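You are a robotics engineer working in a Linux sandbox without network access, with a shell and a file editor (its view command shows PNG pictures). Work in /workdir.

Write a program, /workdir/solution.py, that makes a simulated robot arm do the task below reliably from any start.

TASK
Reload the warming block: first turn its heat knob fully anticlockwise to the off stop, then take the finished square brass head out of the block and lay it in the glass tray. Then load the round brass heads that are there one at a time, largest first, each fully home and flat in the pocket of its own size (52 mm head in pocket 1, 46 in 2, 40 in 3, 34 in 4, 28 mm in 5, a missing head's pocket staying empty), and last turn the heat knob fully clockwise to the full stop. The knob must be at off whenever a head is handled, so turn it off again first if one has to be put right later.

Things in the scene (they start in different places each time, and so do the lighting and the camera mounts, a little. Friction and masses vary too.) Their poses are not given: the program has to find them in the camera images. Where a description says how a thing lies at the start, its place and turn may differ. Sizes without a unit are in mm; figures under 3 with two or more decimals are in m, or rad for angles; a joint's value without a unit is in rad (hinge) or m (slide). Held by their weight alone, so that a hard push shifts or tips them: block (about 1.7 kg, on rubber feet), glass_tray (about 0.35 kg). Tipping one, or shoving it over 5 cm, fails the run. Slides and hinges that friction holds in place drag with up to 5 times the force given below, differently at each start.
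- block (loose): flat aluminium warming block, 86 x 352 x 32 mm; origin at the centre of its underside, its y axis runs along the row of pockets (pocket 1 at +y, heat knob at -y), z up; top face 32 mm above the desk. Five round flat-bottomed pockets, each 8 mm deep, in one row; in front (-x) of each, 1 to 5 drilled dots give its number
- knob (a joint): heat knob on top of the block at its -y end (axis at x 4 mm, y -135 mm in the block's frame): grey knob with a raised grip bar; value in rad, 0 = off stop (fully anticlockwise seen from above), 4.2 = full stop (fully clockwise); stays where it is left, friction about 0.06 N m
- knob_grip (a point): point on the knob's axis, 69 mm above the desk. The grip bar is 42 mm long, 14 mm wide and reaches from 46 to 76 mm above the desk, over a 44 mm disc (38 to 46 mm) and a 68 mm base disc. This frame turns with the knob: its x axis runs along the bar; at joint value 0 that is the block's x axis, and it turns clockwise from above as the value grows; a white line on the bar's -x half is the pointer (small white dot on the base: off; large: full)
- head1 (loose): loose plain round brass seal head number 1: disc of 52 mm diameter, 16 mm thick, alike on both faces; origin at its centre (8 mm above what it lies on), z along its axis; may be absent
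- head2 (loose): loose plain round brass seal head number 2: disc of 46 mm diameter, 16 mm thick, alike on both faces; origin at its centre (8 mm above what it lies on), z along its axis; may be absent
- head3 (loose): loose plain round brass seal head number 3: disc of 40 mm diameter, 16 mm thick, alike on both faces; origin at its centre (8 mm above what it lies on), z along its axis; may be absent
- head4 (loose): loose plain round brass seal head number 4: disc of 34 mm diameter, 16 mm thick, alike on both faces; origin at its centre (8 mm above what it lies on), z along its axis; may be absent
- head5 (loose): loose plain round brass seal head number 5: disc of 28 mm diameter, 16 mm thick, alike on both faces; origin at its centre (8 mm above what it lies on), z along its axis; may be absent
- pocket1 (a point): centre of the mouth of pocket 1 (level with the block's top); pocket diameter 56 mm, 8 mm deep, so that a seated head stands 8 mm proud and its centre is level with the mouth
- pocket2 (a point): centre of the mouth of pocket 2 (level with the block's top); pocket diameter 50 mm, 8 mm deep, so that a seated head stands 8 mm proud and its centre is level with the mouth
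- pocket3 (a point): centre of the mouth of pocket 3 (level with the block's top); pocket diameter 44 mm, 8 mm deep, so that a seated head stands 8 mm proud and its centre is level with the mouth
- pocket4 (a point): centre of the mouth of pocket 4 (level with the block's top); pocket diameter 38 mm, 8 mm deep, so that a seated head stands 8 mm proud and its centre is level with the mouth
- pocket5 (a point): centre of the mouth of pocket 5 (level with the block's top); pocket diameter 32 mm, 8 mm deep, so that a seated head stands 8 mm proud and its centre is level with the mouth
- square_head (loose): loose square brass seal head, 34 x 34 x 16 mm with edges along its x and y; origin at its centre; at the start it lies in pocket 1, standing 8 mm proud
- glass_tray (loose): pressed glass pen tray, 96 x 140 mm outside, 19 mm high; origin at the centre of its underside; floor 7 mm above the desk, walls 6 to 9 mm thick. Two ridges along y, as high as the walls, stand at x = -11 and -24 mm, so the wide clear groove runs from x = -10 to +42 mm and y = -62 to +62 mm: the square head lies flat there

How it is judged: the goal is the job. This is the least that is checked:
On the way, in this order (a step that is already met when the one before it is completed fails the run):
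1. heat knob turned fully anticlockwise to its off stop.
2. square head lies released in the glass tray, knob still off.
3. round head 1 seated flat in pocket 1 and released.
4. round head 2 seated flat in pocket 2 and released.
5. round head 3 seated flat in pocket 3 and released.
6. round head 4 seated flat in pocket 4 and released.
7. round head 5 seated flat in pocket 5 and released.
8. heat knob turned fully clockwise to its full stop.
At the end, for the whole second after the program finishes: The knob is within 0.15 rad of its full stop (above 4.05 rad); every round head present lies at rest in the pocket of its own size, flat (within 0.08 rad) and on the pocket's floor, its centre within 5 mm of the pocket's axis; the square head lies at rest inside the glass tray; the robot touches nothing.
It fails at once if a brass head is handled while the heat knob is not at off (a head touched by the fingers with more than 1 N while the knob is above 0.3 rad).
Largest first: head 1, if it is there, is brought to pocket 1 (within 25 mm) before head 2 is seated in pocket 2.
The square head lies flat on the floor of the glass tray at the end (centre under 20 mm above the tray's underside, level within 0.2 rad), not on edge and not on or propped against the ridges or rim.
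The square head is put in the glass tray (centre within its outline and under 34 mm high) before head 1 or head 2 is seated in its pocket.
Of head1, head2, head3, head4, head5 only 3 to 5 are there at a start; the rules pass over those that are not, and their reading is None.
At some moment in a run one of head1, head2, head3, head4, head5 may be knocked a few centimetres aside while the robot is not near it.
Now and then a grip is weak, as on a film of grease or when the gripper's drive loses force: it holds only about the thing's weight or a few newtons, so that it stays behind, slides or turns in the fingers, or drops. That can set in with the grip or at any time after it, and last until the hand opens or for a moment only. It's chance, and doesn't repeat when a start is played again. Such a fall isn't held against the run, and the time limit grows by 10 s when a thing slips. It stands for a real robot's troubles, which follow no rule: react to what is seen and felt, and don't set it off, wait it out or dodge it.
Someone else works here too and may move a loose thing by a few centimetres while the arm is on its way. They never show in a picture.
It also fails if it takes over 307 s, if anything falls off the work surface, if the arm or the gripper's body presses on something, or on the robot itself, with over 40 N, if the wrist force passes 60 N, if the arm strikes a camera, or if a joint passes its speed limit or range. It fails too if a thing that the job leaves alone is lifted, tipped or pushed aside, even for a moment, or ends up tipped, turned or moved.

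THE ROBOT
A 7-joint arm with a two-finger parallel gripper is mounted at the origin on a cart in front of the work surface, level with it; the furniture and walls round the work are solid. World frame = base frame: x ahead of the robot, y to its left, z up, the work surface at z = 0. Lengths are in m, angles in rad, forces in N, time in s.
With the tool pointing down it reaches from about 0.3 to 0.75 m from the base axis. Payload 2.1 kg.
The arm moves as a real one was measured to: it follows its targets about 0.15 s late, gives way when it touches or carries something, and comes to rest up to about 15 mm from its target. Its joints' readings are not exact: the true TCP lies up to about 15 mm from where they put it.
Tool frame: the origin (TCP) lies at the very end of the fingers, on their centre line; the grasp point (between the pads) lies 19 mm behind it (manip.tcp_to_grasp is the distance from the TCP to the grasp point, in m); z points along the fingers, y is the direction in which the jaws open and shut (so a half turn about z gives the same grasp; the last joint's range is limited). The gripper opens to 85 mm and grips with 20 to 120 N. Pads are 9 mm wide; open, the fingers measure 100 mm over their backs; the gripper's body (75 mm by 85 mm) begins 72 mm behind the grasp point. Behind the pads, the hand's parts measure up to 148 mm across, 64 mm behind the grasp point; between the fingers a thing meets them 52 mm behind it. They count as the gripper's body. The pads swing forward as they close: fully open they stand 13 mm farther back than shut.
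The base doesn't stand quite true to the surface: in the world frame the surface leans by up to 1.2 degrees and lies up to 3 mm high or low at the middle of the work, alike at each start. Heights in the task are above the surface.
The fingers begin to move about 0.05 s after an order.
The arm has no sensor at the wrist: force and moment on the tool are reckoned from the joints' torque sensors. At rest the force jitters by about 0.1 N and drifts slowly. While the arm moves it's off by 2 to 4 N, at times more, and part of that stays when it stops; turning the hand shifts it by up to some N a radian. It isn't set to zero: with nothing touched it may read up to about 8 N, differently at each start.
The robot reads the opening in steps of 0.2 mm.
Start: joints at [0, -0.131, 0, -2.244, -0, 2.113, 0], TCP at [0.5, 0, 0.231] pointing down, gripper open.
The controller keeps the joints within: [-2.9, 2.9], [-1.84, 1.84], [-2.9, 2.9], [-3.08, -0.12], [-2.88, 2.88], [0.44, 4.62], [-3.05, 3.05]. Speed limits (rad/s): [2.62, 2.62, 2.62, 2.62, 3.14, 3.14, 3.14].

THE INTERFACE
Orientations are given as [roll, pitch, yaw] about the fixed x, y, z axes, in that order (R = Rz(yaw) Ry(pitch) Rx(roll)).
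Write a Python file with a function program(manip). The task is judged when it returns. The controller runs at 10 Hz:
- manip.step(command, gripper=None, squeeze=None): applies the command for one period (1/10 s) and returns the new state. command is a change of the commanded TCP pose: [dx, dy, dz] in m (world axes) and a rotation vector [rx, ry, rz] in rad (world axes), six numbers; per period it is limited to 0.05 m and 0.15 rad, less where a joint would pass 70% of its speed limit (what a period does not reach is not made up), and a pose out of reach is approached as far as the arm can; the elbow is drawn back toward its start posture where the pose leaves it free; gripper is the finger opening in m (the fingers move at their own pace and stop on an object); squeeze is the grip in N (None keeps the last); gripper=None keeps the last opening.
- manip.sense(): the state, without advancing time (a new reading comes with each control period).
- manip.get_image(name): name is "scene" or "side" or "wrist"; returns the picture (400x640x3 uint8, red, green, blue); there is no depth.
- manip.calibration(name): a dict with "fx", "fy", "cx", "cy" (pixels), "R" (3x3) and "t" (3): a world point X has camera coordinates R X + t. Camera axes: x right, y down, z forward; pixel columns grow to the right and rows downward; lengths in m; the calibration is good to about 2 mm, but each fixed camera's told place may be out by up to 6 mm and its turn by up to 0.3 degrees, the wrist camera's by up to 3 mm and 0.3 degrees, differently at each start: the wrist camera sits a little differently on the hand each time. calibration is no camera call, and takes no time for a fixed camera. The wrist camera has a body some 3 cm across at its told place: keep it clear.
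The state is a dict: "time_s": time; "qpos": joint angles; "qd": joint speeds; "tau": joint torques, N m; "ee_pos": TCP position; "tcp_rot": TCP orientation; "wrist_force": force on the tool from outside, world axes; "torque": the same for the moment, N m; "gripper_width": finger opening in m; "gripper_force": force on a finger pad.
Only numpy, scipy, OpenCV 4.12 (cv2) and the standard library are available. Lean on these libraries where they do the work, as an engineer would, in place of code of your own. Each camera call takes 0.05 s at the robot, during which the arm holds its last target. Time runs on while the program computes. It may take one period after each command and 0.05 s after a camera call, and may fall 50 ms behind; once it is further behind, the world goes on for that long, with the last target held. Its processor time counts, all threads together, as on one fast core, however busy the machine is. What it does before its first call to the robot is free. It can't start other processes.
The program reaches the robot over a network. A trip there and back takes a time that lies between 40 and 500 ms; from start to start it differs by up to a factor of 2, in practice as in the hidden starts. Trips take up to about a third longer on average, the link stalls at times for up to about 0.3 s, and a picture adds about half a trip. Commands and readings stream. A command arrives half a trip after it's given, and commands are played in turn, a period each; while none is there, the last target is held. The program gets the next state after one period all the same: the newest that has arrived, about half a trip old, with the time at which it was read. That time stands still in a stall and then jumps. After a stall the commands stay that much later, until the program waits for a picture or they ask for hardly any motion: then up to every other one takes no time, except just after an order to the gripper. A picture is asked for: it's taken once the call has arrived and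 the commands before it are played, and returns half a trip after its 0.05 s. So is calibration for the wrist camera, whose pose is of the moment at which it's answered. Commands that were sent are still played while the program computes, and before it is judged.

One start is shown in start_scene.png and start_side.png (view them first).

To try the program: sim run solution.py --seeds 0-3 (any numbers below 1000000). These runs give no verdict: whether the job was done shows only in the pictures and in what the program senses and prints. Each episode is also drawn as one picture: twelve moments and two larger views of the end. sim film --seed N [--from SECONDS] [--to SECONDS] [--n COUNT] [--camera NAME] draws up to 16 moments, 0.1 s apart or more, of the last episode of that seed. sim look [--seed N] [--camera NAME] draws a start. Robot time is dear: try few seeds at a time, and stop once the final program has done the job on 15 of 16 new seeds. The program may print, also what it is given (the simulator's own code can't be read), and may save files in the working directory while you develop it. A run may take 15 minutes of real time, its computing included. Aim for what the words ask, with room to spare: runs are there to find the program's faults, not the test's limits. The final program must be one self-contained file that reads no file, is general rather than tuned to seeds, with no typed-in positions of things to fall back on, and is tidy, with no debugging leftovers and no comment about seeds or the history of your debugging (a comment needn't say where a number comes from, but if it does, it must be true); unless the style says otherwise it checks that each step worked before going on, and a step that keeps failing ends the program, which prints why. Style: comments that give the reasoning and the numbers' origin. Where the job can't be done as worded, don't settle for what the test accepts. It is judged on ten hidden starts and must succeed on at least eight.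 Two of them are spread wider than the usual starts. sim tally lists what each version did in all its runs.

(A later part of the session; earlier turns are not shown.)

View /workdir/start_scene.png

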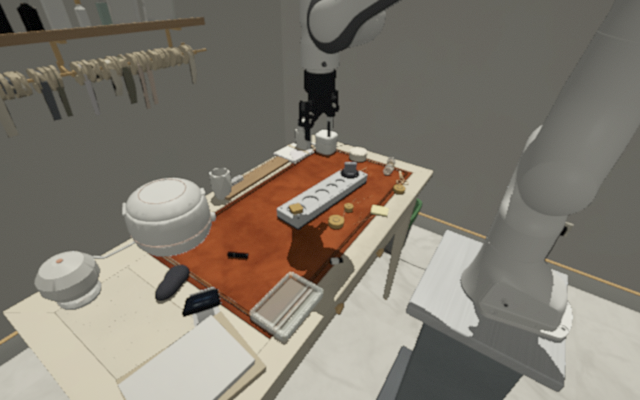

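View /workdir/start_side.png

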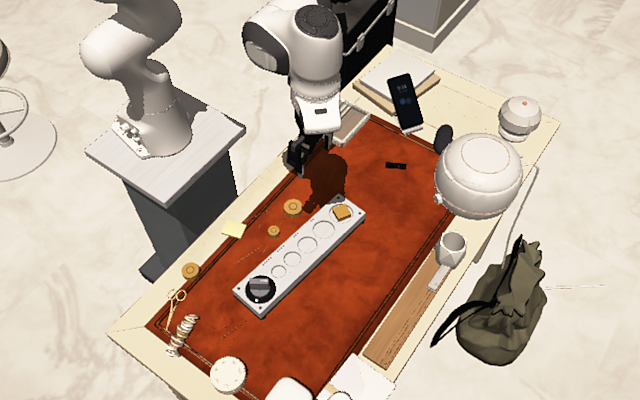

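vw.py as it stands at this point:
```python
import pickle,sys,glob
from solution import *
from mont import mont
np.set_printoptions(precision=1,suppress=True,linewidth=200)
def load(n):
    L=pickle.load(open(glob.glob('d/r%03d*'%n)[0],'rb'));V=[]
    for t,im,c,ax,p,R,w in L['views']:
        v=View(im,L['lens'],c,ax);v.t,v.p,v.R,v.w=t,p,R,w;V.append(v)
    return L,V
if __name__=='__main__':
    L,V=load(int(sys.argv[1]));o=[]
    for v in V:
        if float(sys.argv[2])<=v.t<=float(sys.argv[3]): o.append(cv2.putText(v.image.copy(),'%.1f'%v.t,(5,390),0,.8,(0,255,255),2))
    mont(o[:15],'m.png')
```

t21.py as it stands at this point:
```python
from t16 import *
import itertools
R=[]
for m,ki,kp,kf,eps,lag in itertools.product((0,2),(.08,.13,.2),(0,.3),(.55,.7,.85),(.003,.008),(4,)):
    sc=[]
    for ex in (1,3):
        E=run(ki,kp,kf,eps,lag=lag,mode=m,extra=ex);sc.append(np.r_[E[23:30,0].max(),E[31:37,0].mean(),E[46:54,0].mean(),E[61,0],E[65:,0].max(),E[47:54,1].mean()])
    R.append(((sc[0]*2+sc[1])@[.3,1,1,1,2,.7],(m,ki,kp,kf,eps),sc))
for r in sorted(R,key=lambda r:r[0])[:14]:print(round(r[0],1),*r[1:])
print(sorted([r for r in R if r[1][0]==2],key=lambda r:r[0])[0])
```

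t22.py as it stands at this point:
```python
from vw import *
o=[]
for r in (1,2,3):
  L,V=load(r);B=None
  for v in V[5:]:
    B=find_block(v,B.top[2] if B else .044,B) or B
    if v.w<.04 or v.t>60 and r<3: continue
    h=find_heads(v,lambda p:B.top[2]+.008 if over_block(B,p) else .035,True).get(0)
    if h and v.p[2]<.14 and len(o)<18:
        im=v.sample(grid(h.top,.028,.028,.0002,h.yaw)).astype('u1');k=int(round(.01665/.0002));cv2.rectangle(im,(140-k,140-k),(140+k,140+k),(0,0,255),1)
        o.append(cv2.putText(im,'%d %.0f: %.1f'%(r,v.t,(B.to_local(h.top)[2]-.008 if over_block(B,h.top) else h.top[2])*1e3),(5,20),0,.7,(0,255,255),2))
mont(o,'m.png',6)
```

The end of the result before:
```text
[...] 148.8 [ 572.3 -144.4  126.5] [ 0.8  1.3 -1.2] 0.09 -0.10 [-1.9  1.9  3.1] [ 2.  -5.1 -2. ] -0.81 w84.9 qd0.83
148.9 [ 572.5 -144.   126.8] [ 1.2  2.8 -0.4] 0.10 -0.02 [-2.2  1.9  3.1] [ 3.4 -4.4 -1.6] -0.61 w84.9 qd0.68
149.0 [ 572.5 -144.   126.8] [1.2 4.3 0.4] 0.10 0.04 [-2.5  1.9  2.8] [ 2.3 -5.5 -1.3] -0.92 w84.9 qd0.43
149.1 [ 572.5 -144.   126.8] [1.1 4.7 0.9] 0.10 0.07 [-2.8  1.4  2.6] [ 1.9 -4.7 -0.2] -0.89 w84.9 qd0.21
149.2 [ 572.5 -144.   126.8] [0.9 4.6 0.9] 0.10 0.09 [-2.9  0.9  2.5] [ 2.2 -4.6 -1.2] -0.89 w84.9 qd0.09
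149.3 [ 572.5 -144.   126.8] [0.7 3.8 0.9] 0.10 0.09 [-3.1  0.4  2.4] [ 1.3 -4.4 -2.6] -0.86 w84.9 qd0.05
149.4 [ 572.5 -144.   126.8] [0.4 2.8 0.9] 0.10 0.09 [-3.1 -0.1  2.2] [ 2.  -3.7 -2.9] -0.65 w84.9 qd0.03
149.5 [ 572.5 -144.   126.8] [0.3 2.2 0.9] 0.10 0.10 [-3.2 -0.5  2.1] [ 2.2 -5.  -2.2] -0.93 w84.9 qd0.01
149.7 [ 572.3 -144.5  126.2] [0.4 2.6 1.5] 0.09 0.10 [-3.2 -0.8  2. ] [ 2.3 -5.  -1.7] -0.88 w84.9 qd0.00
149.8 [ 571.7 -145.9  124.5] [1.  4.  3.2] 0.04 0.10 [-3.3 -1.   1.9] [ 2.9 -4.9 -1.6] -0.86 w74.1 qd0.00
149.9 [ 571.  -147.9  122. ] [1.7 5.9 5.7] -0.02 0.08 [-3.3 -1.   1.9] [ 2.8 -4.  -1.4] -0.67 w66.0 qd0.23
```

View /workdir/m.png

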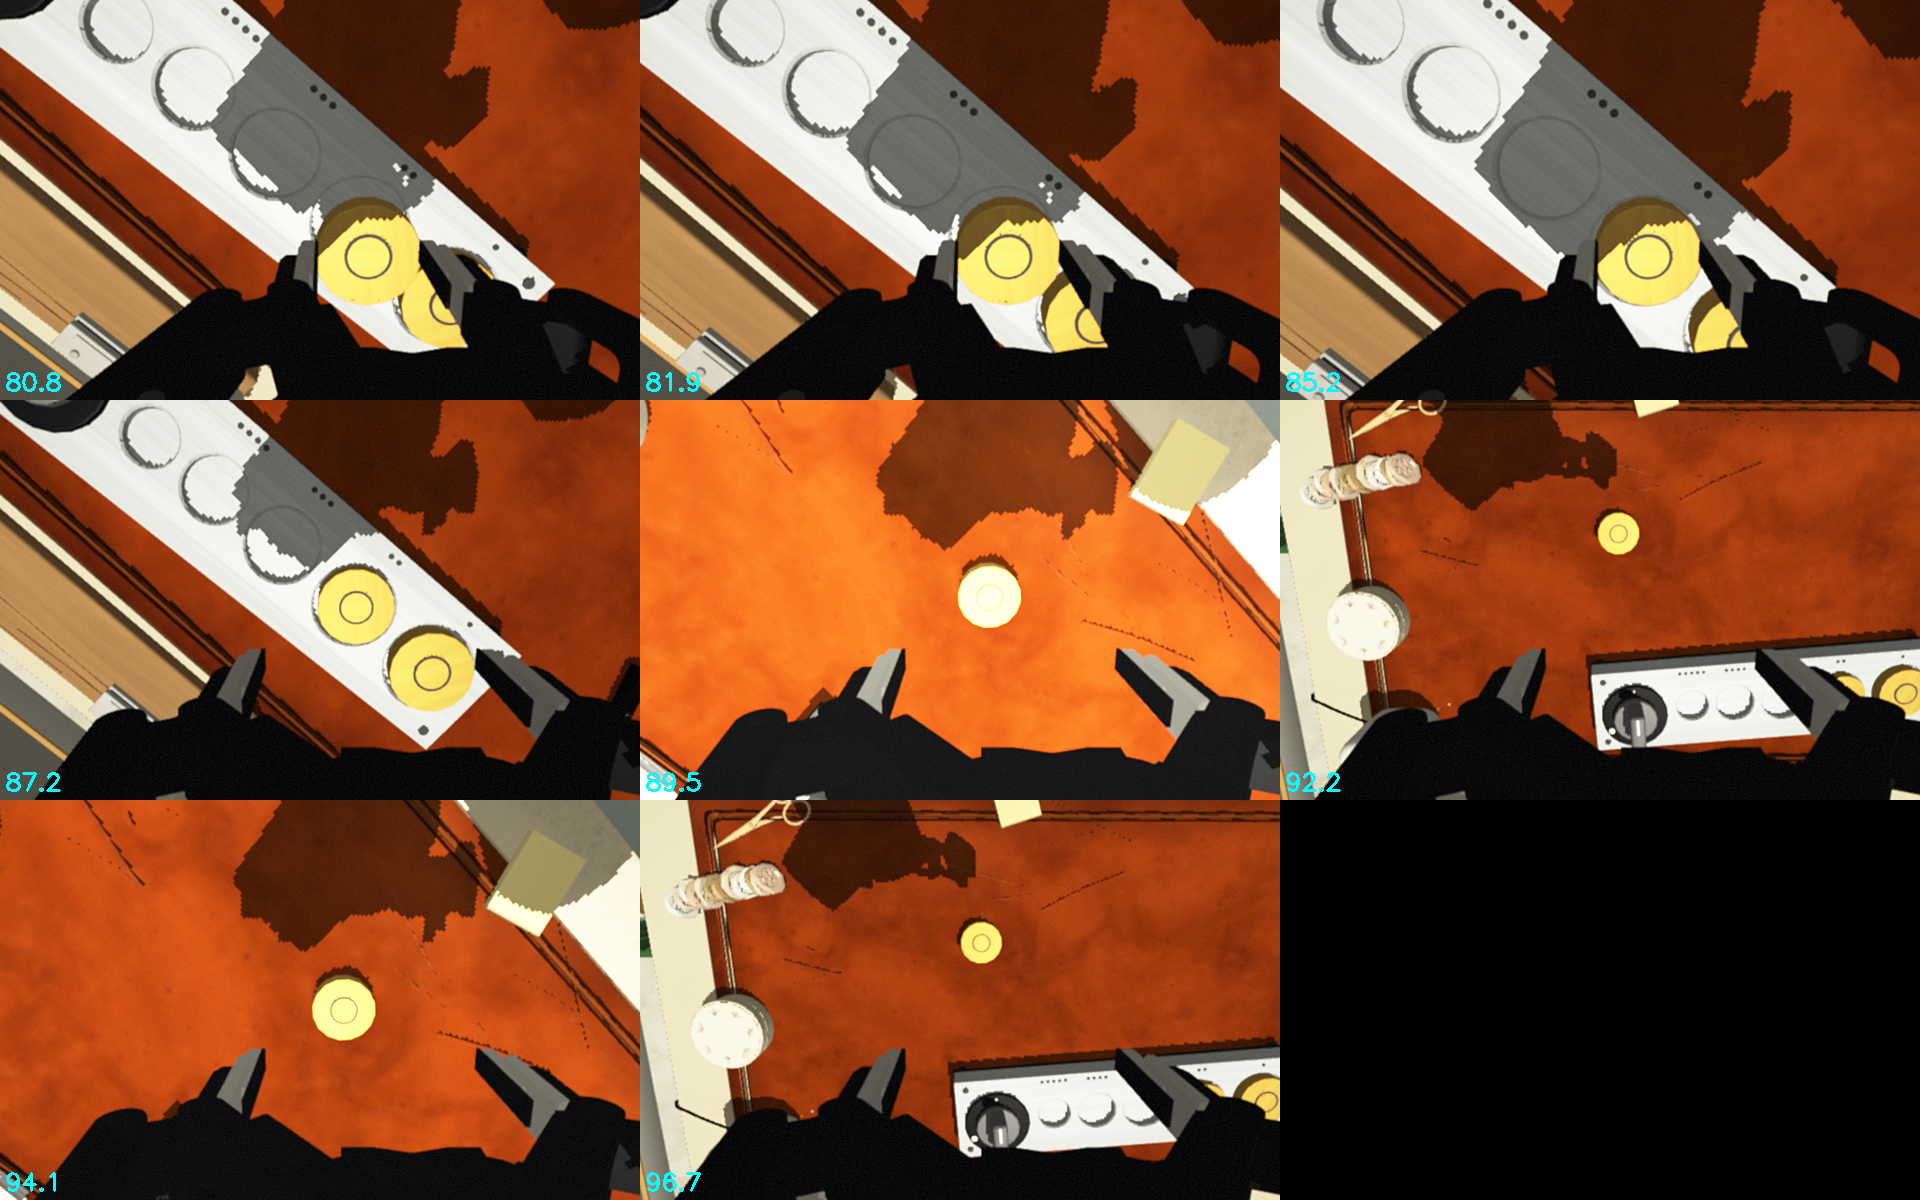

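```bash
cd /workdir && cat > t20.py <<'E'
from vw import *
o=[]
for n,ts in ((4,(89.5,94.1,92.2)),(6,(131.4,136.6,129.1))):
    L,V=load(n)
    for t in ts:
        v=min(V,key=lambda v:abs(v.t-t))
        u0,v0={89.5:(349,196),94.1:(343,210),92.2:(338,133),131.4:(364,248),136.6:(360,248),129.1:(356,210)}[t]
        c=v.image[v0-50:v0+50,u0-50:u0+50]
        print(t,'face',c[50,30:36].mean(0),'leather',c[50,:4].mean(0),c[95,90:].mean(0),'pcts',np.percentile(v.image.mean(2),[50,90,95,98,99]),v.image.mean())
        print(c[50,50:72].T)
        o.append(np.vstack([cv2.resize(x,(300,300),interpolation=0) for x in [c]+[np.dstack([c[...,k]]*3) for k in range(3)]]))
cv2.imwrite('m.png',np.hstack(o)[...,::-1])
E
python3 t20.py
```

View /workdir/m.png

```text
89.5 face [255. 255. 233.] leather [241.5 104.5  28.5] [239.3 101.   28.5] pcts [131.  168.  198.7 254.7 255. ] 115.05759765625
[[255 255 255 255 255 255 255 255 255 255 255 255 255 253 255 255 255 255 255 255 255 255]
 [255 255 255 255 255 255 255 255 255 255 255 255 255 246 255 255 255 255 255 255 255 255]
 [234 234 233 232 231 232 233 233 233 235 235 234 223 191 201 227 229 229 229 230 229 229]]
94.1 face [255.  255.  167.8] leather [181.5  65.2  17. ] [174.9  63.   16.6] pcts [ 93.3 114.  136.3 244.7 246. ] 83.60732942708333
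[[255 255 255 255 255 255 255 255 255 255 255 255 255 234 207 255 255 255 255 255 255 255]
 [255 255 255 254 255 255 255 255 255 255 255 255 255 213 180 248 255 255 254 254 254 254]
 [170 170 163 162 167 166 167 169 172 169 168 168 159 131 128 146 157 162 163 163 163 162]]
92.2 face [252.  231.7 111. ] leather [144.   49.5  12.2] [140.3  47.5  10.9] pcts [ 76.3 223.  237.7 244.  245. ] 87.7893671875
[[254 254 254 254 254 254 255 255 229 223 255 255 254 254 254 254 254 254 255 255 255 175]
 [245 245 245 246 246 245 244 236 193 182 239 245 243 244 244 245 244 245 246 248 222 105]
 [125 127 128 126 129 123 121 115 107 105 118 120 123 123 125 128 124 124 127 124  94  38]]
131.4 face [249.5 220.7 101.2] leather [153.5  68.8  29.2] [255.  151.9  51.5] pcts [147.7 203.  224.3 249.7 255. ] 133.76733203125
[[249 249 249 249 249 249 249 249 250 250 250 252 243 182 199 248 251 249 248 248 249 249]
 [214 220 217 218 218 216 218 218 220 221 219 220 197 137 149 209 220 216 214 214 215 215]
 [ 97 106  99 100  97  95  95  98 101 102  98 102  97  92  93 100 100  98  99  99  98  97]]
136.6 face [250.7 225.3 104.5] leather [187.  106.2  65.5] [255.  165.7  56.6] pcts [148.  171.3 223.3 227.7 250.7] 132.13255338541666
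[[250 250 250 250 250 250 250 251 250 251 251 253 248 193 188 241 251 250 249 249 249 250]
 [220 220 218 223 223 224 222 224 223 224 223 225 207 145 145 194 219 220 218 220 219 221]
 [ 99  98  97 102 103 101  99 104 102 104 101 100  99  98  97  99  99  99  99 100  97 100]]
129.1 face [215.2 169.   66.5] leather [75.5 28.   6.5] [121.   48.2  21.1] pcts [ 76.7 216.  228.  236.7 240.7] 89.76014973958333
[[125 124 127 122 126 124 127 124 108  73  91 126 127 128 129 124 124 122 120 123 125 107]
 [ 87  89  92  87  89  89  92  88  76  55  67  88  92  92  92  88  86  87  86  88  90  73]
 [ 33  34  38  33  33  35  35  32  35  32  35  38  35  36  39  34  37  36  32  36  37  29]]
```

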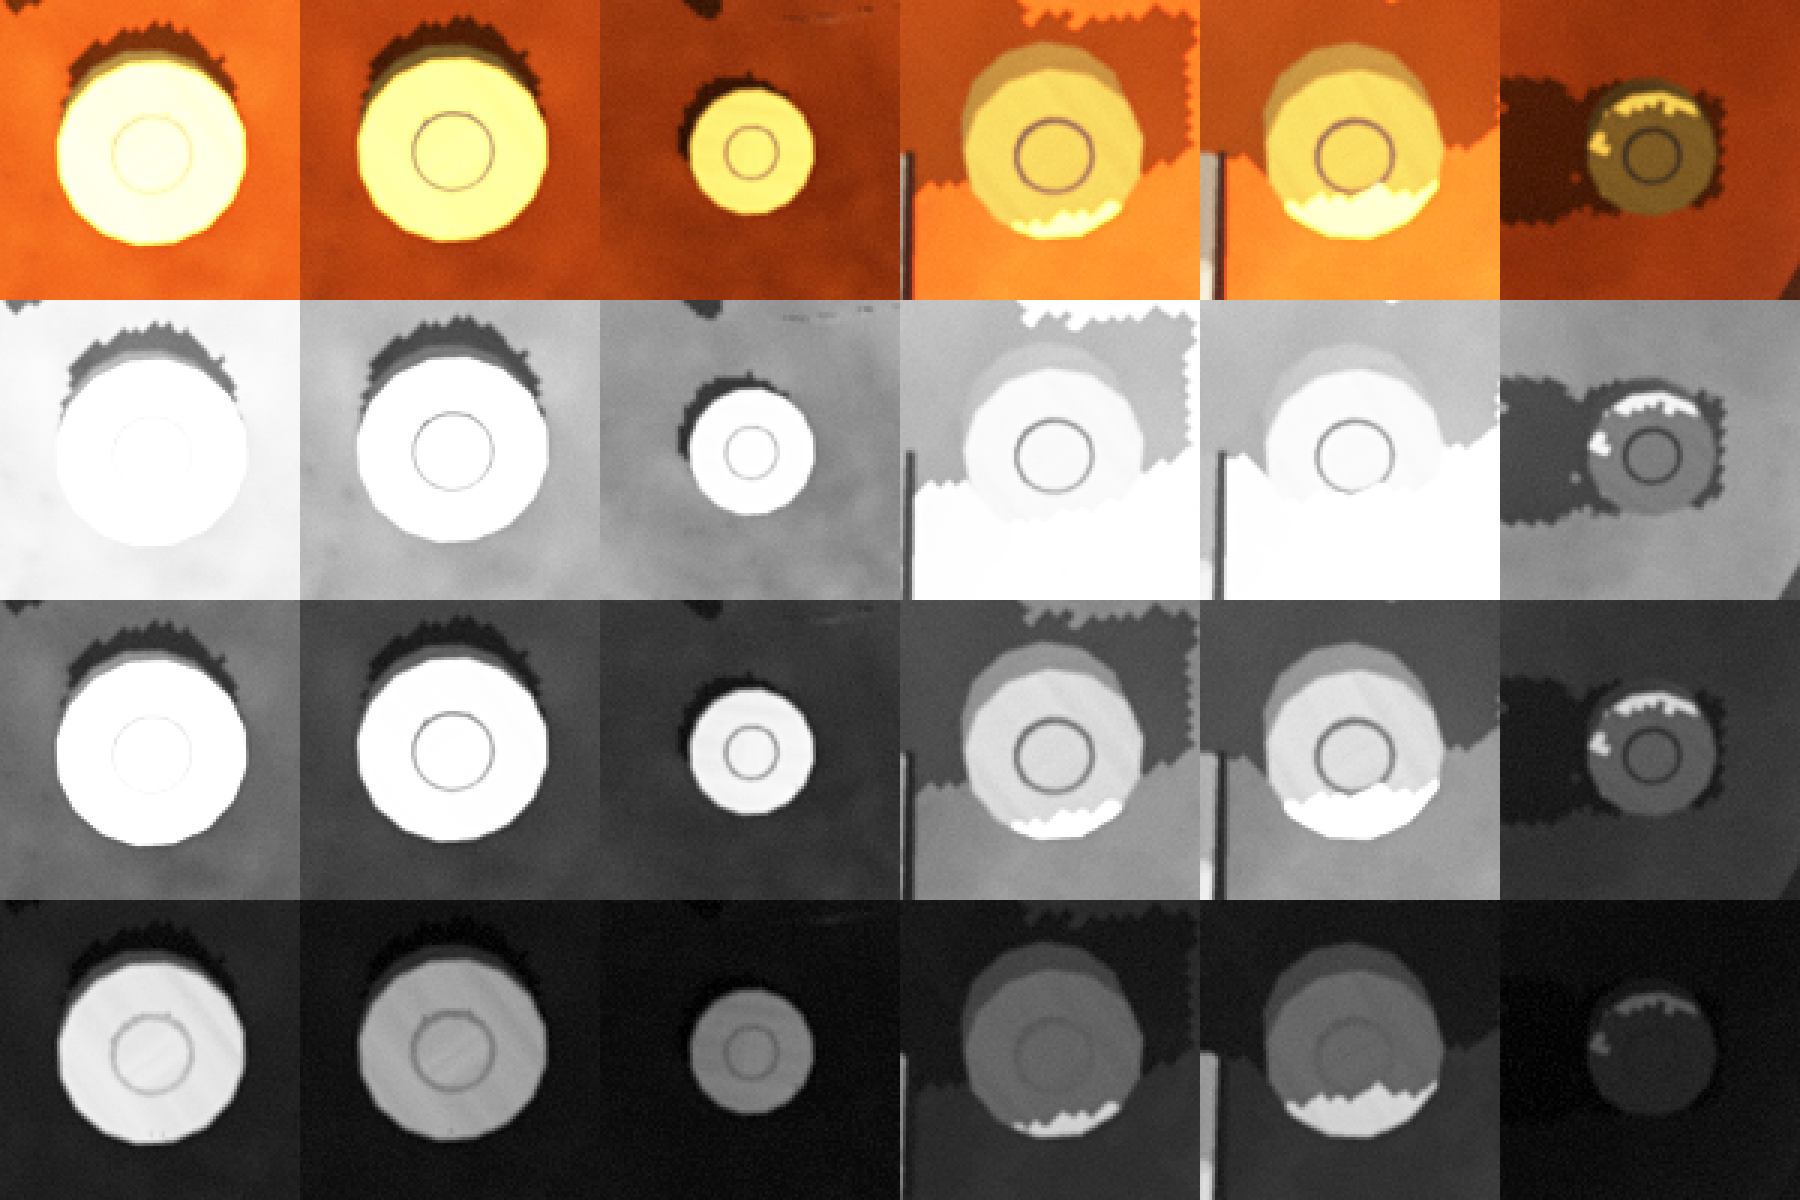

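```bash
cd /workdir && cat > t21.py <<'E'
from vw import *
rows=[];ims=[]
for n in range(8):
    L,V=load(n)
    for v in V:
        r,g,b=cv2.split(v.rgb[:240]); le=(g<0.8*r)&(b<0.42*g)&(r>60)
        lum=v.rgb@[.299,.587,.114]
        rows.append((n,v.t,v.rgb[370:395,250:400].mean(),np.percentile(g[le],90) if le.any() else 0,le.mean(),lum.mean(),*np.percentile(lum,[50,80,90,95,97,99]),v.p[2]*1e3));ims.append(v.image)
R=np.array(rows);i=np.argsort(-R[:,3])
print(len(R));print(R[i[:40]]);print(np.percentile(R[:,2:],[0,5,25,50,75,95,100],axis=0))
mont([ims[k] for k in i[:12]],'m.png')
E
python3 t21.py
```

View /workdir/m.png

```text
365
[[  6.  146.5  49.  167.    0.8 144.4 165.7 180.  189.  231.8 234.4 253.   33.6]
 [  6.  141.5  49.2 167.    0.8 144.5 165.7 180.  189.1 231.9 234.4 253.   33.9]
 [  6.  136.6  49.7 167.    0.8 144.6 165.5 179.8 189.2 231.7 234.2 253.   35.4]
 [  6.  131.4  47.2 166.    0.8 145.7 164.5 180.1 217.2 232.5 234.3 255.   34.2]
 [  6.  157.2  48.6 165.    0.8 145.2 163.7 179.1 212.8 231.1 233.1 255.   36.1]
 [  6.  151.4  47.1 165.    0.8 145.3 164.1 179.4 215.3 231.7 233.4 255.   34.4]
 [  4.   89.5  23.9 133.    0.8 124.7 143.9 156.5 171.6 213.6 252.4 255.  110.4]
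 [  3.   46.3  17.1 130.    0.9 123.1 139.9 154.5 165.4 211.3 226.  253.   29.4]
 [  3.   63.    9.2 114.    0.1 131.  105.3 236.7 240.5 241.6 242.2 243.  109.5]
 [  7.  135.5  17.7 114.    0.6 124.1 131.  172.1 216.  230.9 254.9 255.   45.1]
 [  2.  109.4  15.6 100.    0.7 109.  117.9 132.6 176.  222.7 250.5 253.4  27.3]
 [  1.   99.5  15.4  99.    0.7 108.6 116.3 131.6 176.8 224.  249.6 253.3  26.4]
 [  1.   81.2  15.6  99.    0.7 108.6 116.5 132.1 177.1 224.1 249.5 253.3  26. ]
 [  1.   63.2  15.6  99.    0.7 108.4 116.4 131.9 176.6 224.  249.6 253.4  25.6]
 [  1.   46.5  14.6  95.    0.7 105.4 112.  127.5 171.8 222.  248.5 252.5  26.8]
 [  2.   59.4  14.1  93.    0.7 102.7 109.1 125.5 166.7 220.8 248.6 252.1  30. ]
 [  7.  117.3  26.4  91.    0.7  91.6  92.7 127.1 151.4 241.6 245.8 248.3  43.4]
 [  1.  135.3  13.4  91.    0.7 102.4 108.8 123.6 169.8 226.5 247.6 251.3  26. ]
 [  1.  116.5  13.3  89.    0.7 101.3 107.4 122.4 167.8 226.  246.8 250.7  26.1]
 [  6.   95.3  14.3  84.    0.6  89.   88.9 115.2 167.2 226.7 240.4 249.3  36.3]
 [  4.   94.1  13.   84.    0.8  89.4 100.5 113.9 121.2 147.5 245.3 249.9 105.9]
 [  7.  114.4  23.6  84.    0.7  90.8  90.6 121.4 156.  240.8 244.7 247.2  64.5]
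 [  4.   72.2  12.4  84.    0.9  80.3  91.1 109.8 116.1 227.2 241.9 245.9  31.5]
 [  5.   75.    8.2  82.    0.6  88.7  90.1 117.3 191.8 239.5 247.6 248.8  28.7]
 [  6.  115.   14.3  82.    0.4  93.5  92.6 118.5 188.6 238.1 241.  248.4  31.8]
 [  4.   49.1  16.6  81.    0.2 126.9 105.8 228.9 236.9 240.6 244.6 246.9 108.9]
 [  3.   83.2   7.4  80.    0.6 101.5  96.3 161.4 217.7 239.7 240.3 241.6  30.9]
 [  3.   66.2   6.7  80.    0.2 116.9  98.6 214.3 239.5 241.4 242.2 242.8  34.9]
 [  7.  132.7  19.2  80.    0.7  91.4  94.2 114.1 157.7 200.  242.7 248.   62.8]
 [  3.   81.3  12.7  79.    0.5 119.4  99.4 214.9 239.8 241.2 241.7 242.9 110.4]
 [  5.   10.5   6.8  79.    0.2 126.1  99.2 228.6 239.  240.5 241.5 242.8 330. ]
 [  7.  113.4  24.2  79.    0.7  91.3  90.5 120.1 157.2 240.7 244.7 246.9  73. ]
 [  1.   12.1  13.4  78.    0.8  98.1  95.9 109.8 206.6 241.  242.7 244.5 229.5]
 [  6.   75.6   9.1  78.    0.1 113.4  83.4 233.1 235.3 239.4 241.2 242.2  37. ]
 [  5.   52.2  11.7  78.    0.4  89.   86.6 143.1 198.6 238.1 244.2 246.1 109.4]
 [  0.   13.2  13.4  78.    0.8  98.1  95.9 109.8 206.6 241.  242.7 244.5 229.5]
 [  2.   11.2  13.4  78.    0.8  98.1  95.9 109.8 206.6 241.  242.7 244.5 229.5]
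 [  3.   11.5   9.4  78.    0.3 131.5 103.2 232.6 240.1 241.4 242.1 243.4 329.9]
 [  6.   11.4  15.2  77.    0.2 130.2  99.6 230.5 236.8 238.7 239.5 241.3 330.3]
 [  1.  113.8  12.2  77.    0.5 104.5  94.6 150.8 233.2 239.7 241.1 242.8 105.9]]
[[  5.7  51.    0.1  66.9  54.   86.1  98.7 147.5 226.  239.1  22.1]
 [  7.5  58.    0.3  86.9  75.1 103.1 153.8 227.5 239.3 241.7  32.1]
 [  9.4  67.    0.5  94.7  82.2 128.5 221.4 238.6 241.1 242.8  59.5]
 [ 12.2  70.    0.5 100.8  90.  169.  235.2 240.1 242.3 243.8 108.6]
 [ 15.4  73.    0.6 107.4  94.  218.9 237.7 241.1 242.8 245.4 127. ]
 [ 29.3  88.    0.8 129.6 109.  231.8 240.8 242.8 245.3 249.9 329.5]
 [ 49.7 167.    0.9 145.7 165.7 239.4 242.6 243.2 254.9 255.  331.3]]
```

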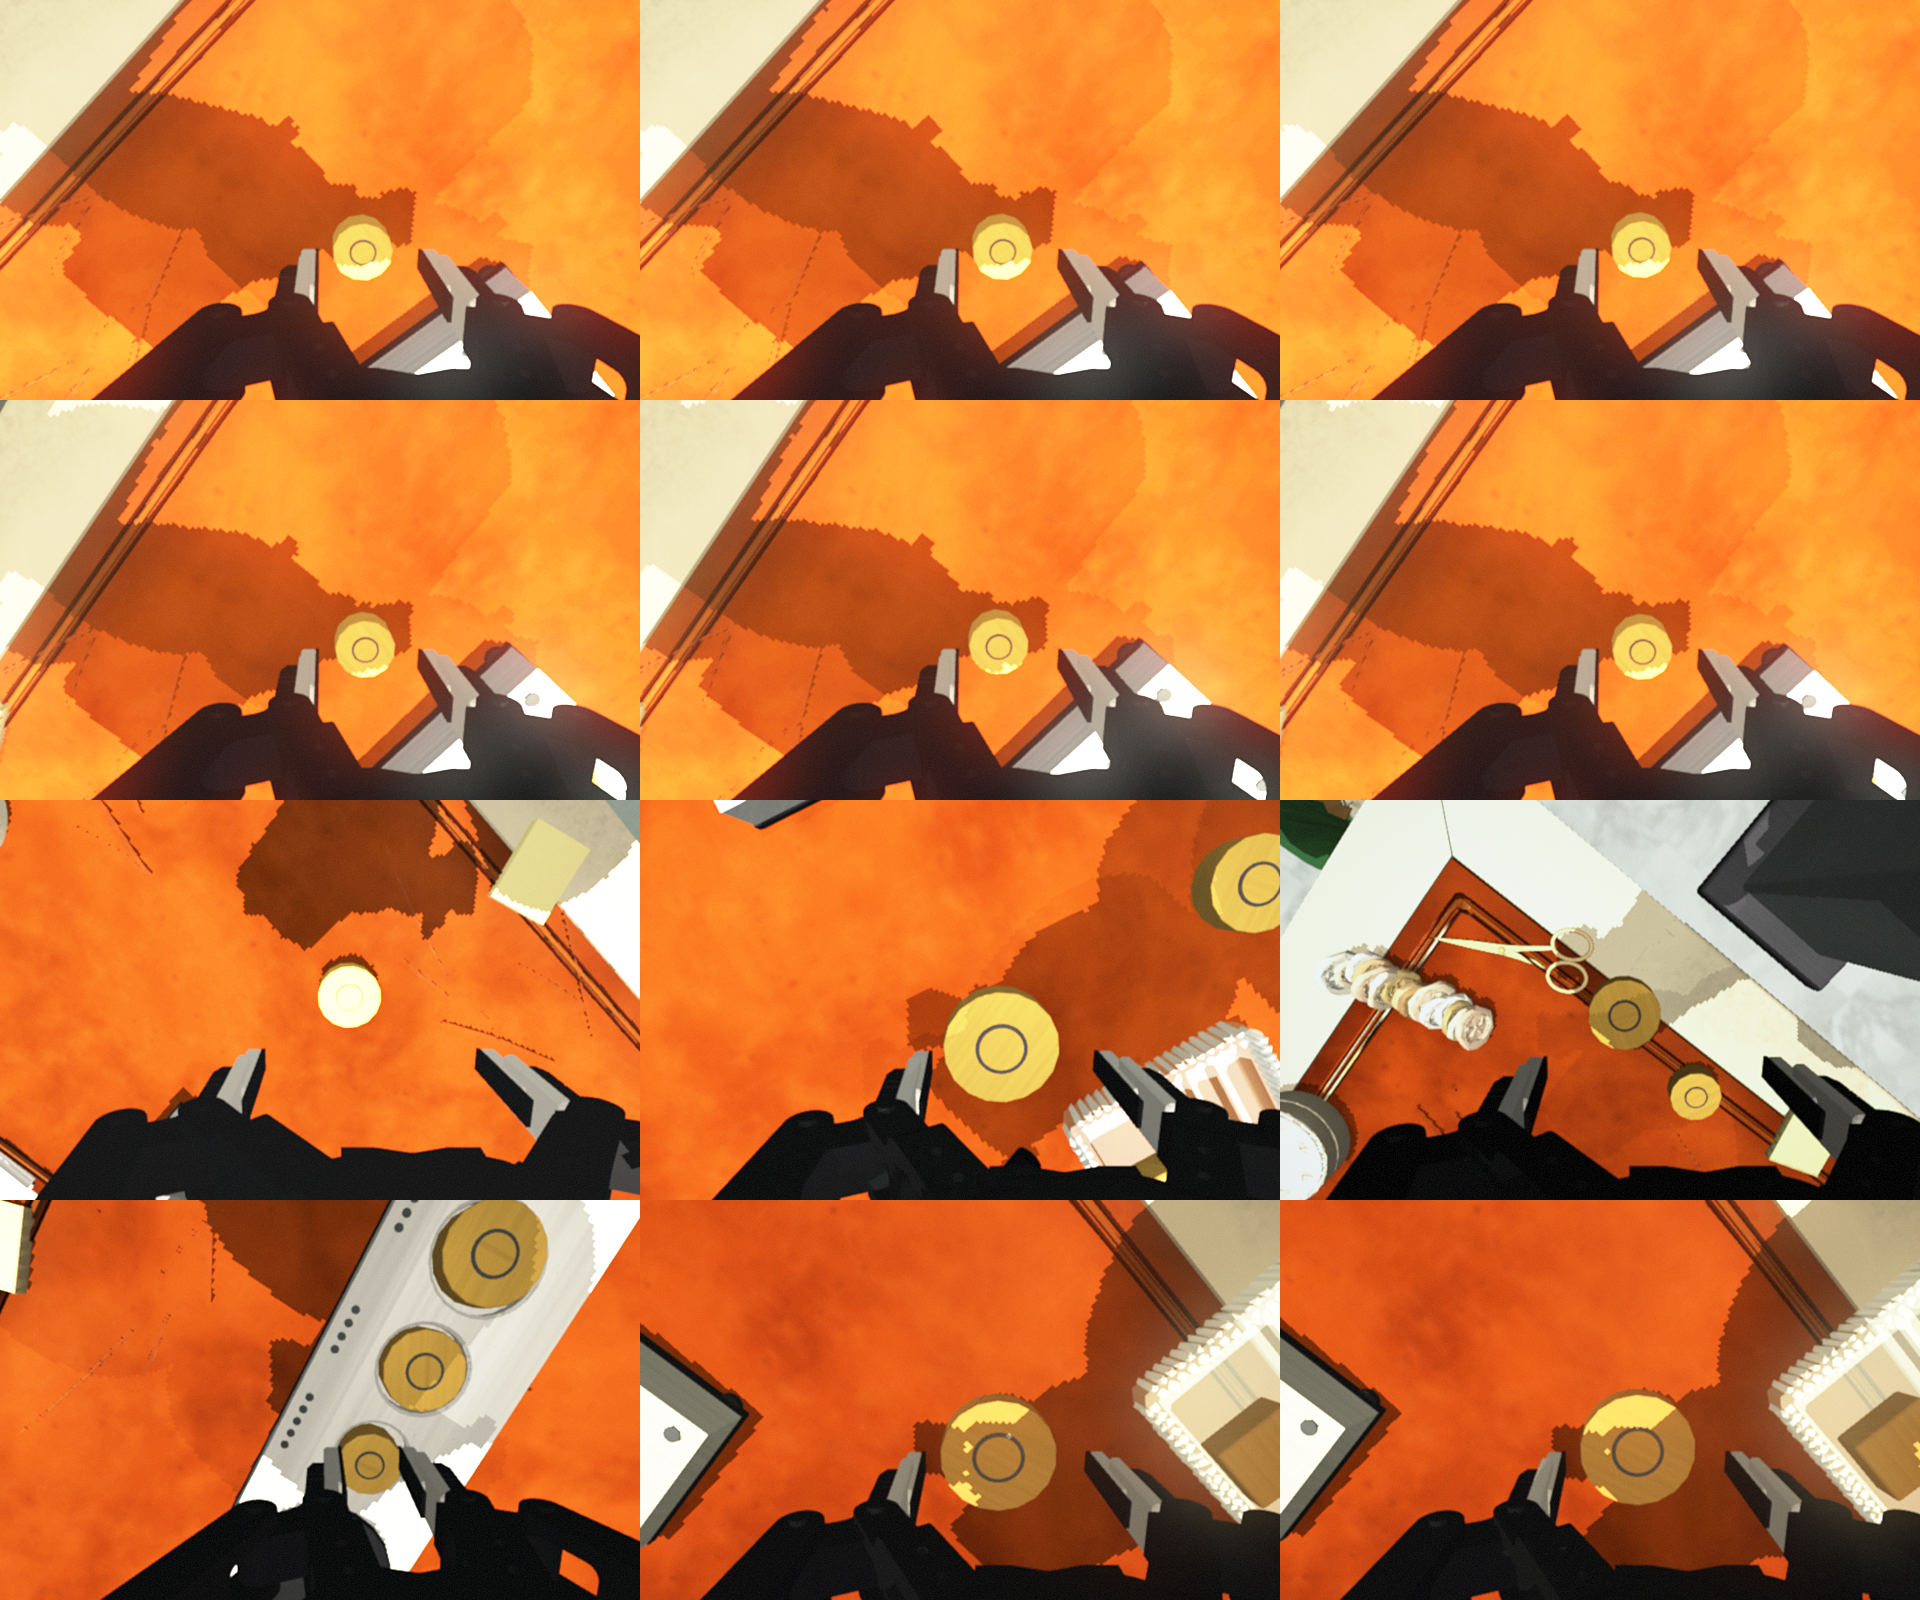

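```bash
cd /workdir && cat > t22.py <<'E'
import pickle,glob,numpy as np
import matplotlib
E
python3 -c "import matplotlib" ; cat > t22.py <<'E'
import pickle,glob,numpy as np
np.set_printoptions(precision=2,suppress=True,linewidth=220)
for n in (3,4,5,6,7):
    L=pickle.load(open(glob.glob('d/r%03d*'%n)[0],'rb'));seg=[]
    for g,y,tr,s in L['ticks']:
        if s['gripper_width']<.014: seg.append((s['time_s'],y,s['tcp_rot'][2],s['tau'][6],s['torque'][2],s['gripper_width']*1e3))
        elif seg:
            a=np.array(seg);seg=[];print('run',n,'t',a[0,0],'yaw',a[0,1],a[-1,1]);print(' tau7',a[:,3]);print(' Tz  ',a[:,4]); print(' lag ',(a[:,1]-a[:,2]+np.pi)%(2*np.pi)-np.pi)
E
python3 t22.py
```

```text
run 3 t 19.5083 yaw -1.5781911416461154 0.07252300696209849
 tau7 [ 0.37  0.4   0.38  0.38  0.36  0.36  0.15 -0.08 -0.08 -0.48 -0.09 -0.38 -0.62 -0.62 -0.58 -0.5  -0.52 -0.71 -0.77 -0.84 -0.96 -0.84 -0.85 -1.09 -1.19 -1.11 -1.51 -1.27 -1.51 -1.67]
 Tz   [ 0.18  0.25  0.24  0.22  0.19  0.17  0.12  0.05  0.05  0.04  0.4   0.09 -0.16 -0.17 -0.14 -0.08 -0.1  -0.32 -0.35 -0.44 -0.55 -0.44 -0.45 -0.68 -0.75 -0.61 -1.01 -0.81 -1.02 -1.18]
 lag  [-0.   -0.   -0.    0.01  0.05  0.11  0.19  0.29  0.4   0.45  0.51  0.54  0.58  0.58  0.58  0.57  0.54  0.49  0.44  0.37  0.27  0.19  0.15  0.11  0.1   0.11  0.11  0.09  0.08  0.06]
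run 3 t 150.2417 yaw -0.03251156226628855 -2.5509371911174235
 tau7 [-0.42 -0.54 -0.59 -0.56 -0.6  -0.56 -0.29  0.07  0.03  0.04  0.15  0.15  0.02 -0.02  0.06  0.18  0.27  0.42  0.48  0.44  0.61  0.47  0.86  0.7   0.64  0.84  0.86  0.73  0.97  0.7   0.94  0.94  0.89  0.8   0.8   0.92
  1.05]
 Tz   [-0.57 -0.56 -0.64 -0.59 -0.64 -0.63 -0.62 -0.48 -0.51 -0.48 -0.36 -0.33 -0.45 -0.47 -0.4  -0.27 -0.17  0.01  0.08  0.05  0.21  0.09  0.46  0.3   0.25  0.45  0.47  0.36  0.55  0.43  0.46  0.49  0.43  0.38  0.38  0.46
  0.56]
 lag  [-0.   -0.   -0.   -0.   -0.01 -0.03 -0.07 -0.12 -0.17 -0.2  -0.24 -0.27 -0.29 -0.32 -0.34 -0.35 -0.37 -0.38 -0.38 -0.39 -0.4  -0.4  -0.38 -0.37 -0.36 -0.35 -0.33 -0.31 -0.29 -0.25 -0.24 -0.21 -0.17 -0.15 -0.15 -0.05
 -0.04]
run 3 t 160.2417 yaw 0.5906554624723697 -1.26829495676172
 tau7 [-1.03 -1.13 -1.2  -1.15 -1.13 -0.95 -0.31 -0.2  -0.11 -0.42 -0.36 -0.11 -0.15 -0.07 -0.07 -0.14  0.    0.22  0.16  0.15  0.41  0.42  0.47  0.58  0.33  0.34  0.56  0.63  0.47  0.49  0.6   0.9   0.95  1.28  1.2 ]
 Tz   [-0.64 -0.76 -0.79 -0.72 -0.68 -0.66 -0.62 -0.77 -0.65 -0.94 -0.84 -0.57 -0.58 -0.49 -0.5  -0.57 -0.43 -0.18 -0.26 -0.25  0.01 -0.01  0.06  0.15 -0.11 -0.11  0.05  0.13 -0.03  0.    0.13  0.41  0.45  0.78  0.72]
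 lag  [ 0.    0.    0.   -0.01 -0.04 -0.09 -0.16 -0.24 -0.3  -0.38 -0.38 -0.4  -0.42 -0.43 -0.45 -0.44 -0.42 -0.4  -0.38 -0.34 -0.29 -0.22 -0.21 -0.1  -0.08 -0.08 -0.09 -0.09 -0.09 -0.09 -0.09 -0.1  -0.1  -0.09 -0.08]
run 4 t 19.6833 yaw -2.538965102041209 0.24871364557374978
 tau7 [ 0.57  0.56  0.56  0.56  0.58  0.47  0.11  0.11 -0.59 -0.6  -0.56 -0.54 -0.53 -0.51 -0.5  -0.49 -0.49 -0.51 -0.54 -0.51 -0.54 -0.53 -0.57 -0.55 -0.55 -0.61 -0.58 -0.6  -0.61 -0.64 -0.64 -0.64 -0.63 -0.66 -0.68 -0.7
 -0.71 -0.77 -0.74 -0.73 -0.84 -1.05 -1.2  -1.37 -1.53]
 Tz   [ 0.07  0.06  0.06  0.07  0.07  0.02 -0.02 -0.02 -0.07 -0.08 -0.05 -0.04 -0.07 -0.05 -0.04 -0.04 -0.04 -0.07 -0.11 -0.08 -0.12 -0.1  -0.16 -0.13 -0.13 -0.2  -0.17 -0.19 -0.19 -0.23 -0.22 -0.21 -0.21 -0.22 -0.24 -0.25
 -0.24 -0.24 -0.25 -0.24 -0.37 -0.57 -0.7  -0.89 -1.04]
 lag  [-0.02 -0.02 -0.02 -0.01  0.02  0.05  0.1   0.16  0.21  0.26  0.3   0.33  0.36  0.39  0.41  0.43  0.44  0.47  0.46  0.49  0.48  0.46  0.46  0.44  0.44  0.42  0.39  0.41  0.34  0.3   0.26  0.22  0.18  0.13  0.08  0.07
  0.07  0.09  0.09  0.09  0.09  0.09  0.1   0.09  0.07]
run 5 t 16.825 yaw 0.08527302581779539 1.8425917325086656
 tau7 [ 0.06  0.02  0.02  0.03  0.02 -0.19 -0.54 -0.72 -0.67 -0.44 -0.57 -0.48 -0.4  -0.32 -0.43 -0.43 -0.19 -0.25 -0.51 -0.41 -0.1  -0.13 -0.25 -0.03 -0.15  0.01 -0.06 -0.28]
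 Tz   [ 0.03  0.01  0.01  0.01  0.02  0.06  0.   -0.17 -0.16  0.05 -0.1  -0.03  0.04  0.12  0.01  0.01  0.1   0.17  0.09  0.08  0.33  0.27  0.16  0.39  0.28  0.44  0.37  0.16]
 lag  [0.   0.   0.   0.02 0.05 0.1  0.16 0.22 0.28 0.32 0.34 0.38 0.39 0.41 0.49 0.61 0.46 0.52 0.57 0.56 0.5  0.44 0.37 0.29 0.21 0.15 0.09 0.06]
run 5 t 25.2167 yaw -1.2990009210811275 0.13254488337945272
 tau7 [ 0.3   0.28  0.27  0.26  0.21  0.23  0.22 -0.27 -0.94 -0.78 -0.6  -0.71 -0.55 -0.48 -0.65 -0.81 -0.49 -0.56 -0.6  -0.62 -0.5  -0.62 -0.61 -0.67 -0.8  -0.67 -0.59 -0.63 -0.86 -0.94 -1.22 -1.37 -1.49 -1.54]
 Tz   [-0.22 -0.23 -0.26 -0.28 -0.31 -0.3  -0.29 -0.37 -0.37 -0.24 -0.12 -0.27 -0.12 -0.07 -0.26 -0.43 -0.12 -0.2  -0.21 -0.26 -0.11 -0.17 -0.13 -0.2  -0.32 -0.2  -0.12 -0.18 -0.4  -0.46 -0.73 -0.9  -0.99 -1.06]
 lag  [-0.   -0.   -0.    0.01  0.06  0.13  0.23  0.33  0.44  0.53  0.59  0.62  0.63  0.61  0.55  0.49  0.39  0.27  0.22  0.15  0.13  0.13  0.13  0.13  0.14  0.13  0.13  0.13  0.14  0.14  0.15  0.14  0.12  0.11]
run 5 t 132.9833 yaw -0.1165084767610931 -2.644418103395525
 tau7 [0.39 0.25 0.28 0.24 0.27 0.31 0.61 0.74 1.03 0.94 1.03 0.94 0.86 0.78 0.62 0.7  0.63 0.97 0.78 0.79 0.76 0.86 0.8  0.99 0.97 1.02 1.09 0.92 1.26 1.13 1.11 1.09 1.01 1.12 1.18 1.18]
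 Tz   [0.2  0.21 0.19 0.17 0.21 0.19 0.19 0.17 0.5  0.39 0.49 0.44 0.38 0.27 0.13 0.23 0.16 0.52 0.34 0.33 0.31 0.42 0.35 0.55 0.54 0.6  0.64 0.48 0.82 0.69 0.67 0.65 0.58 0.68 0.74 0.71]
 lag  [-0.   -0.   -0.   -0.   -0.01 -0.03 -0.07 -0.12 -0.16 -0.21 -0.24 -0.28 -0.3  -0.33 -0.34 -0.36 -0.37 -0.39 -0.39 -0.39 -0.4  -0.39 -0.38 -0.37 -0.37 -0.35 -0.34 -0.3  -0.28 -0.26 -0.23 -0.19 -0.15 -0.12 -0.08 -0.05]
run 5 t 141.8833 yaw 0.49717455019426815 -1.3880985342286865
 tau7 [ 0.04  0.08 -0.04 -0.06 -0.04 -0.05  0.03  0.52  1.1   0.97  0.92  0.85  1.    0.91  0.9   0.77  0.74  0.85  0.75  0.78  0.72  0.55  0.63  0.61  0.71  0.8   0.8   1.06  0.89  1.09  0.83  0.96  1.02  0.95  1.29  1.36
  1.29]
 Tz   [0.27 0.5  0.4  0.46 0.47 0.46 0.5  0.65 0.54 0.4  0.41 0.36 0.53 0.45 0.45 0.31 0.29 0.41 0.32 0.36 0.28 0.13 0.21 0.18 0.29 0.37 0.35 0.52 0.37 0.57 0.33 0.45 0.52 0.44 0.79 0.85 0.8 ]
 lag  [-0.    0.    0.    0.   -0.01 -0.05 -0.1  -0.17 -0.25 -0.32 -0.38 -0.43 -0.46 -0.49 -0.5  -0.52 -0.5  -0.51 -0.48 -0.43 -0.39 -0.34 -0.29 -0.21 -0.14 -0.11 -0.1  -0.1  -0.11 -0.11 -0.11 -0.11 -0.11 -0.11 -0.12 -0.1
 -0.08]
run 6 t 22.75 yaw -2.6213733792717115 0.13549419449999153
 tau7 [ 0.5   0.41  0.42  0.43  0.43  0.39  0.18 -0.38 -0.82 -0.76 -0.78 -0.74 -0.72 -0.72 -0.7  -0.68 -0.68 -0.65 -0.42 -0.74 -0.62 -0.6  -0.57 -0.58 -0.57 -0.53 -0.58 -0.56 -0.5  -0.42 -0.48 -0.47 -0.53 -0.48 -0.49 -0.47
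 -0.51 -0.51 -0.54 -0.51 -0.56 -0.79 -0.91 -1.11 -1.29 -1.4 ]
 Tz   [-0.03 -0.08 -0.08 -0.08 -0.07 -0.1  -0.13 -0.16 -0.24 -0.22 -0.27 -0.25 -0.24 -0.25 -0.23 -0.23 -0.24 -0.21 -0.21 -0.25 -0.17 -0.17 -0.14 -0.16 -0.15 -0.12 -0.17 -0.15 -0.08 -0.02 -0.08 -0.04 -0.11 -0.06 -0.05 -0.03
 -0.05 -0.   -0.05 -0.03 -0.1  -0.31 -0.41 -0.6  -0.81 -0.9 ]
 lag  [-0.01 -0.01 -0.01 -0.01 -0.01  0.02  0.06  0.11  0.16  0.21  0.24  0.27  0.3   0.33  0.34  0.37  0.38  0.38  0.4   0.42  0.45  0.45  0.43  0.43  0.42  0.39  0.37  0.36  0.32  0.29  0.25  0.21  0.17  0.14  0.08  0.07
  0.08  0.08  0.09  0.09  0.09  0.09  0.1   0.1   0.09  0.08]
run 7 t 17.3 yaw -1.2108980552204434 -0.3101943781407972
 tau7 [ 1.97  2.02  1.94  1.96  1.96  1.85  1.07  1.14  0.9   0.84  0.78  0.43  0.25 -0.07 -0.51]
 Tz   [ 1.71  1.84  1.77  1.77  1.77  1.82  1.58  1.73  1.44  1.34  1.26  0.89  0.71  0.36 -0.1 ]
 lag  [-0.   -0.   -0.   -0.    0.01  0.05  0.12  0.18  0.24  0.28  0.31  0.33  0.35  0.36  0.22]
run 7 t 25.1417 yaw -0.5042658280587349 0.18606433798653133
 tau7 [ 0.07  0.19  0.18  0.22  0.24  0.06 -0.43 -0.43 -0.68 -0.59 -1.19 -1.15 -1.21 -1.23 -1.41 -1.24 -1.5  -1.54 -1.77 -1.5 ]
 Tz   [-0.02  0.18  0.15  0.17  0.22  0.2   0.14  0.14 -0.17 -0.11 -0.72 -0.73 -0.8  -0.83 -1.01 -0.81 -1.   -1.05 -1.28 -1.03]
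 lag  [-0.01 -0.01 -0.01 -0.01  0.01  0.06  0.12  0.18  0.22  0.24  0.25  0.25  0.19  0.14  0.08  0.07  0.08  0.08  0.08  0.06]
run 7 t 144.675 yaw 0.10455719400769502 -0.7824089834487102
 tau7 [-0.92 -0.96 -1.05 -0.97 -0.94 -0.87 -0.47 -0.4  -0.36 -0.03  0.02  0.17  0.41  0.28  0.66  0.96  1.15]
 Tz   [-0.86 -1.01 -1.05 -0.99 -0.96 -0.99 -0.99 -0.93 -0.89 -0.55 -0.47 -0.3  -0.06 -0.18  0.21  0.51  0.72]
 lag  [-0.   -0.   -0.   -0.   -0.01 -0.03 -0.07 -0.11 -0.16 -0.2  -0.22 -0.25 -0.28 -0.29 -0.31 -0.33 -0.22]
run 7 t 154.3333 yaw -0.5990608405614029 -1.460102266439312
 tau7 [0.74 0.57 0.59 0.6  0.6  0.74 1.03 1.27 1.34 1.6  1.38 1.55 1.93 2.17 2.35 2.69]
 Tz   [0.51 0.41 0.43 0.44 0.46 0.48 0.51 0.74 0.81 1.09 0.9  1.08 1.49 1.76 1.94 2.27]
 lag  [-0.   -0.   -0.   -0.   -0.01 -0.04 -0.09 -0.14 -0.18 -0.22 -0.25 -0.29 -0.31 -0.33 -0.35 -0.23]
run 7 t 165.5917 yaw 1.8761152267107186 -0.9475861225618329
 tau7 [-0.64 -0.6  -0.59 -0.58 -0.57 -0.51 -0.06  0.07  0.34 -0.1  -0.18 -0.41 -0.2  -0.42 -0.85 -0.32 -0.61 -0.77 -0.91 -1.09 -0.71 -0.92 -0.69 -0.5  -0.47 -0.18 -0.09 -0.03  0.31  0.4   1.04  0.85  1.25  1.27  1.4   1.46
  1.57]
 Tz   [-0.47 -0.42 -0.44 -0.41 -0.38 -0.42 -0.3  -0.43 -0.18 -0.59 -0.65 -0.87 -0.66 -0.88 -1.3  -0.76 -1.05 -1.23 -1.35 -1.52 -1.12 -1.33 -1.11 -0.9  -0.9  -0.59 -0.49 -0.43 -0.09 -0.01  0.64  0.43  0.84  0.85  0.97  1.05
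  1.15]
 lag  [-0.   -0.   -0.   -0.01 -0.03 -0.07 -0.11 -0.17 -0.22 -0.26 -0.29 -0.33 -0.36 -0.38 -0.4  -0.51 -0.44 -0.46 -0.48 -0.49 -0.49 -0.5  -0.5  -0.48 -0.47 -0.47 -0.46 -0.42 -0.39 -0.38 -0.34 -0.3  -0.27 -0.23 -0.19 -0.14
 -0.08]
run 7 t 177.15 yaw -0.8632568674155365 -1.0782390650016325
 tau7 [1.13 1.17 1.14 1.1  1.12 1.27 1.53 1.88 1.69 1.78 1.88 1.89 1.92 1.8  2.12 2.46]
 Tz   [1.11 0.97 0.97 0.94 0.97 0.98 0.98 1.38 1.24 1.35 1.37 1.41 1.44 1.34 1.65 1.97]
 lag  [-0.01 -0.01 -0.01 -0.01 -0.02 -0.05 -0.09 -0.09 -0.07 -0.07 -0.08 -0.08 -0.09 -0.09 -0.09 -0.08]
Traceback (most recent call last):
  File "<string>", line 1, in <module>
    import matplotlib
ModuleNotFoundError: No module named 'matplotlib'
```

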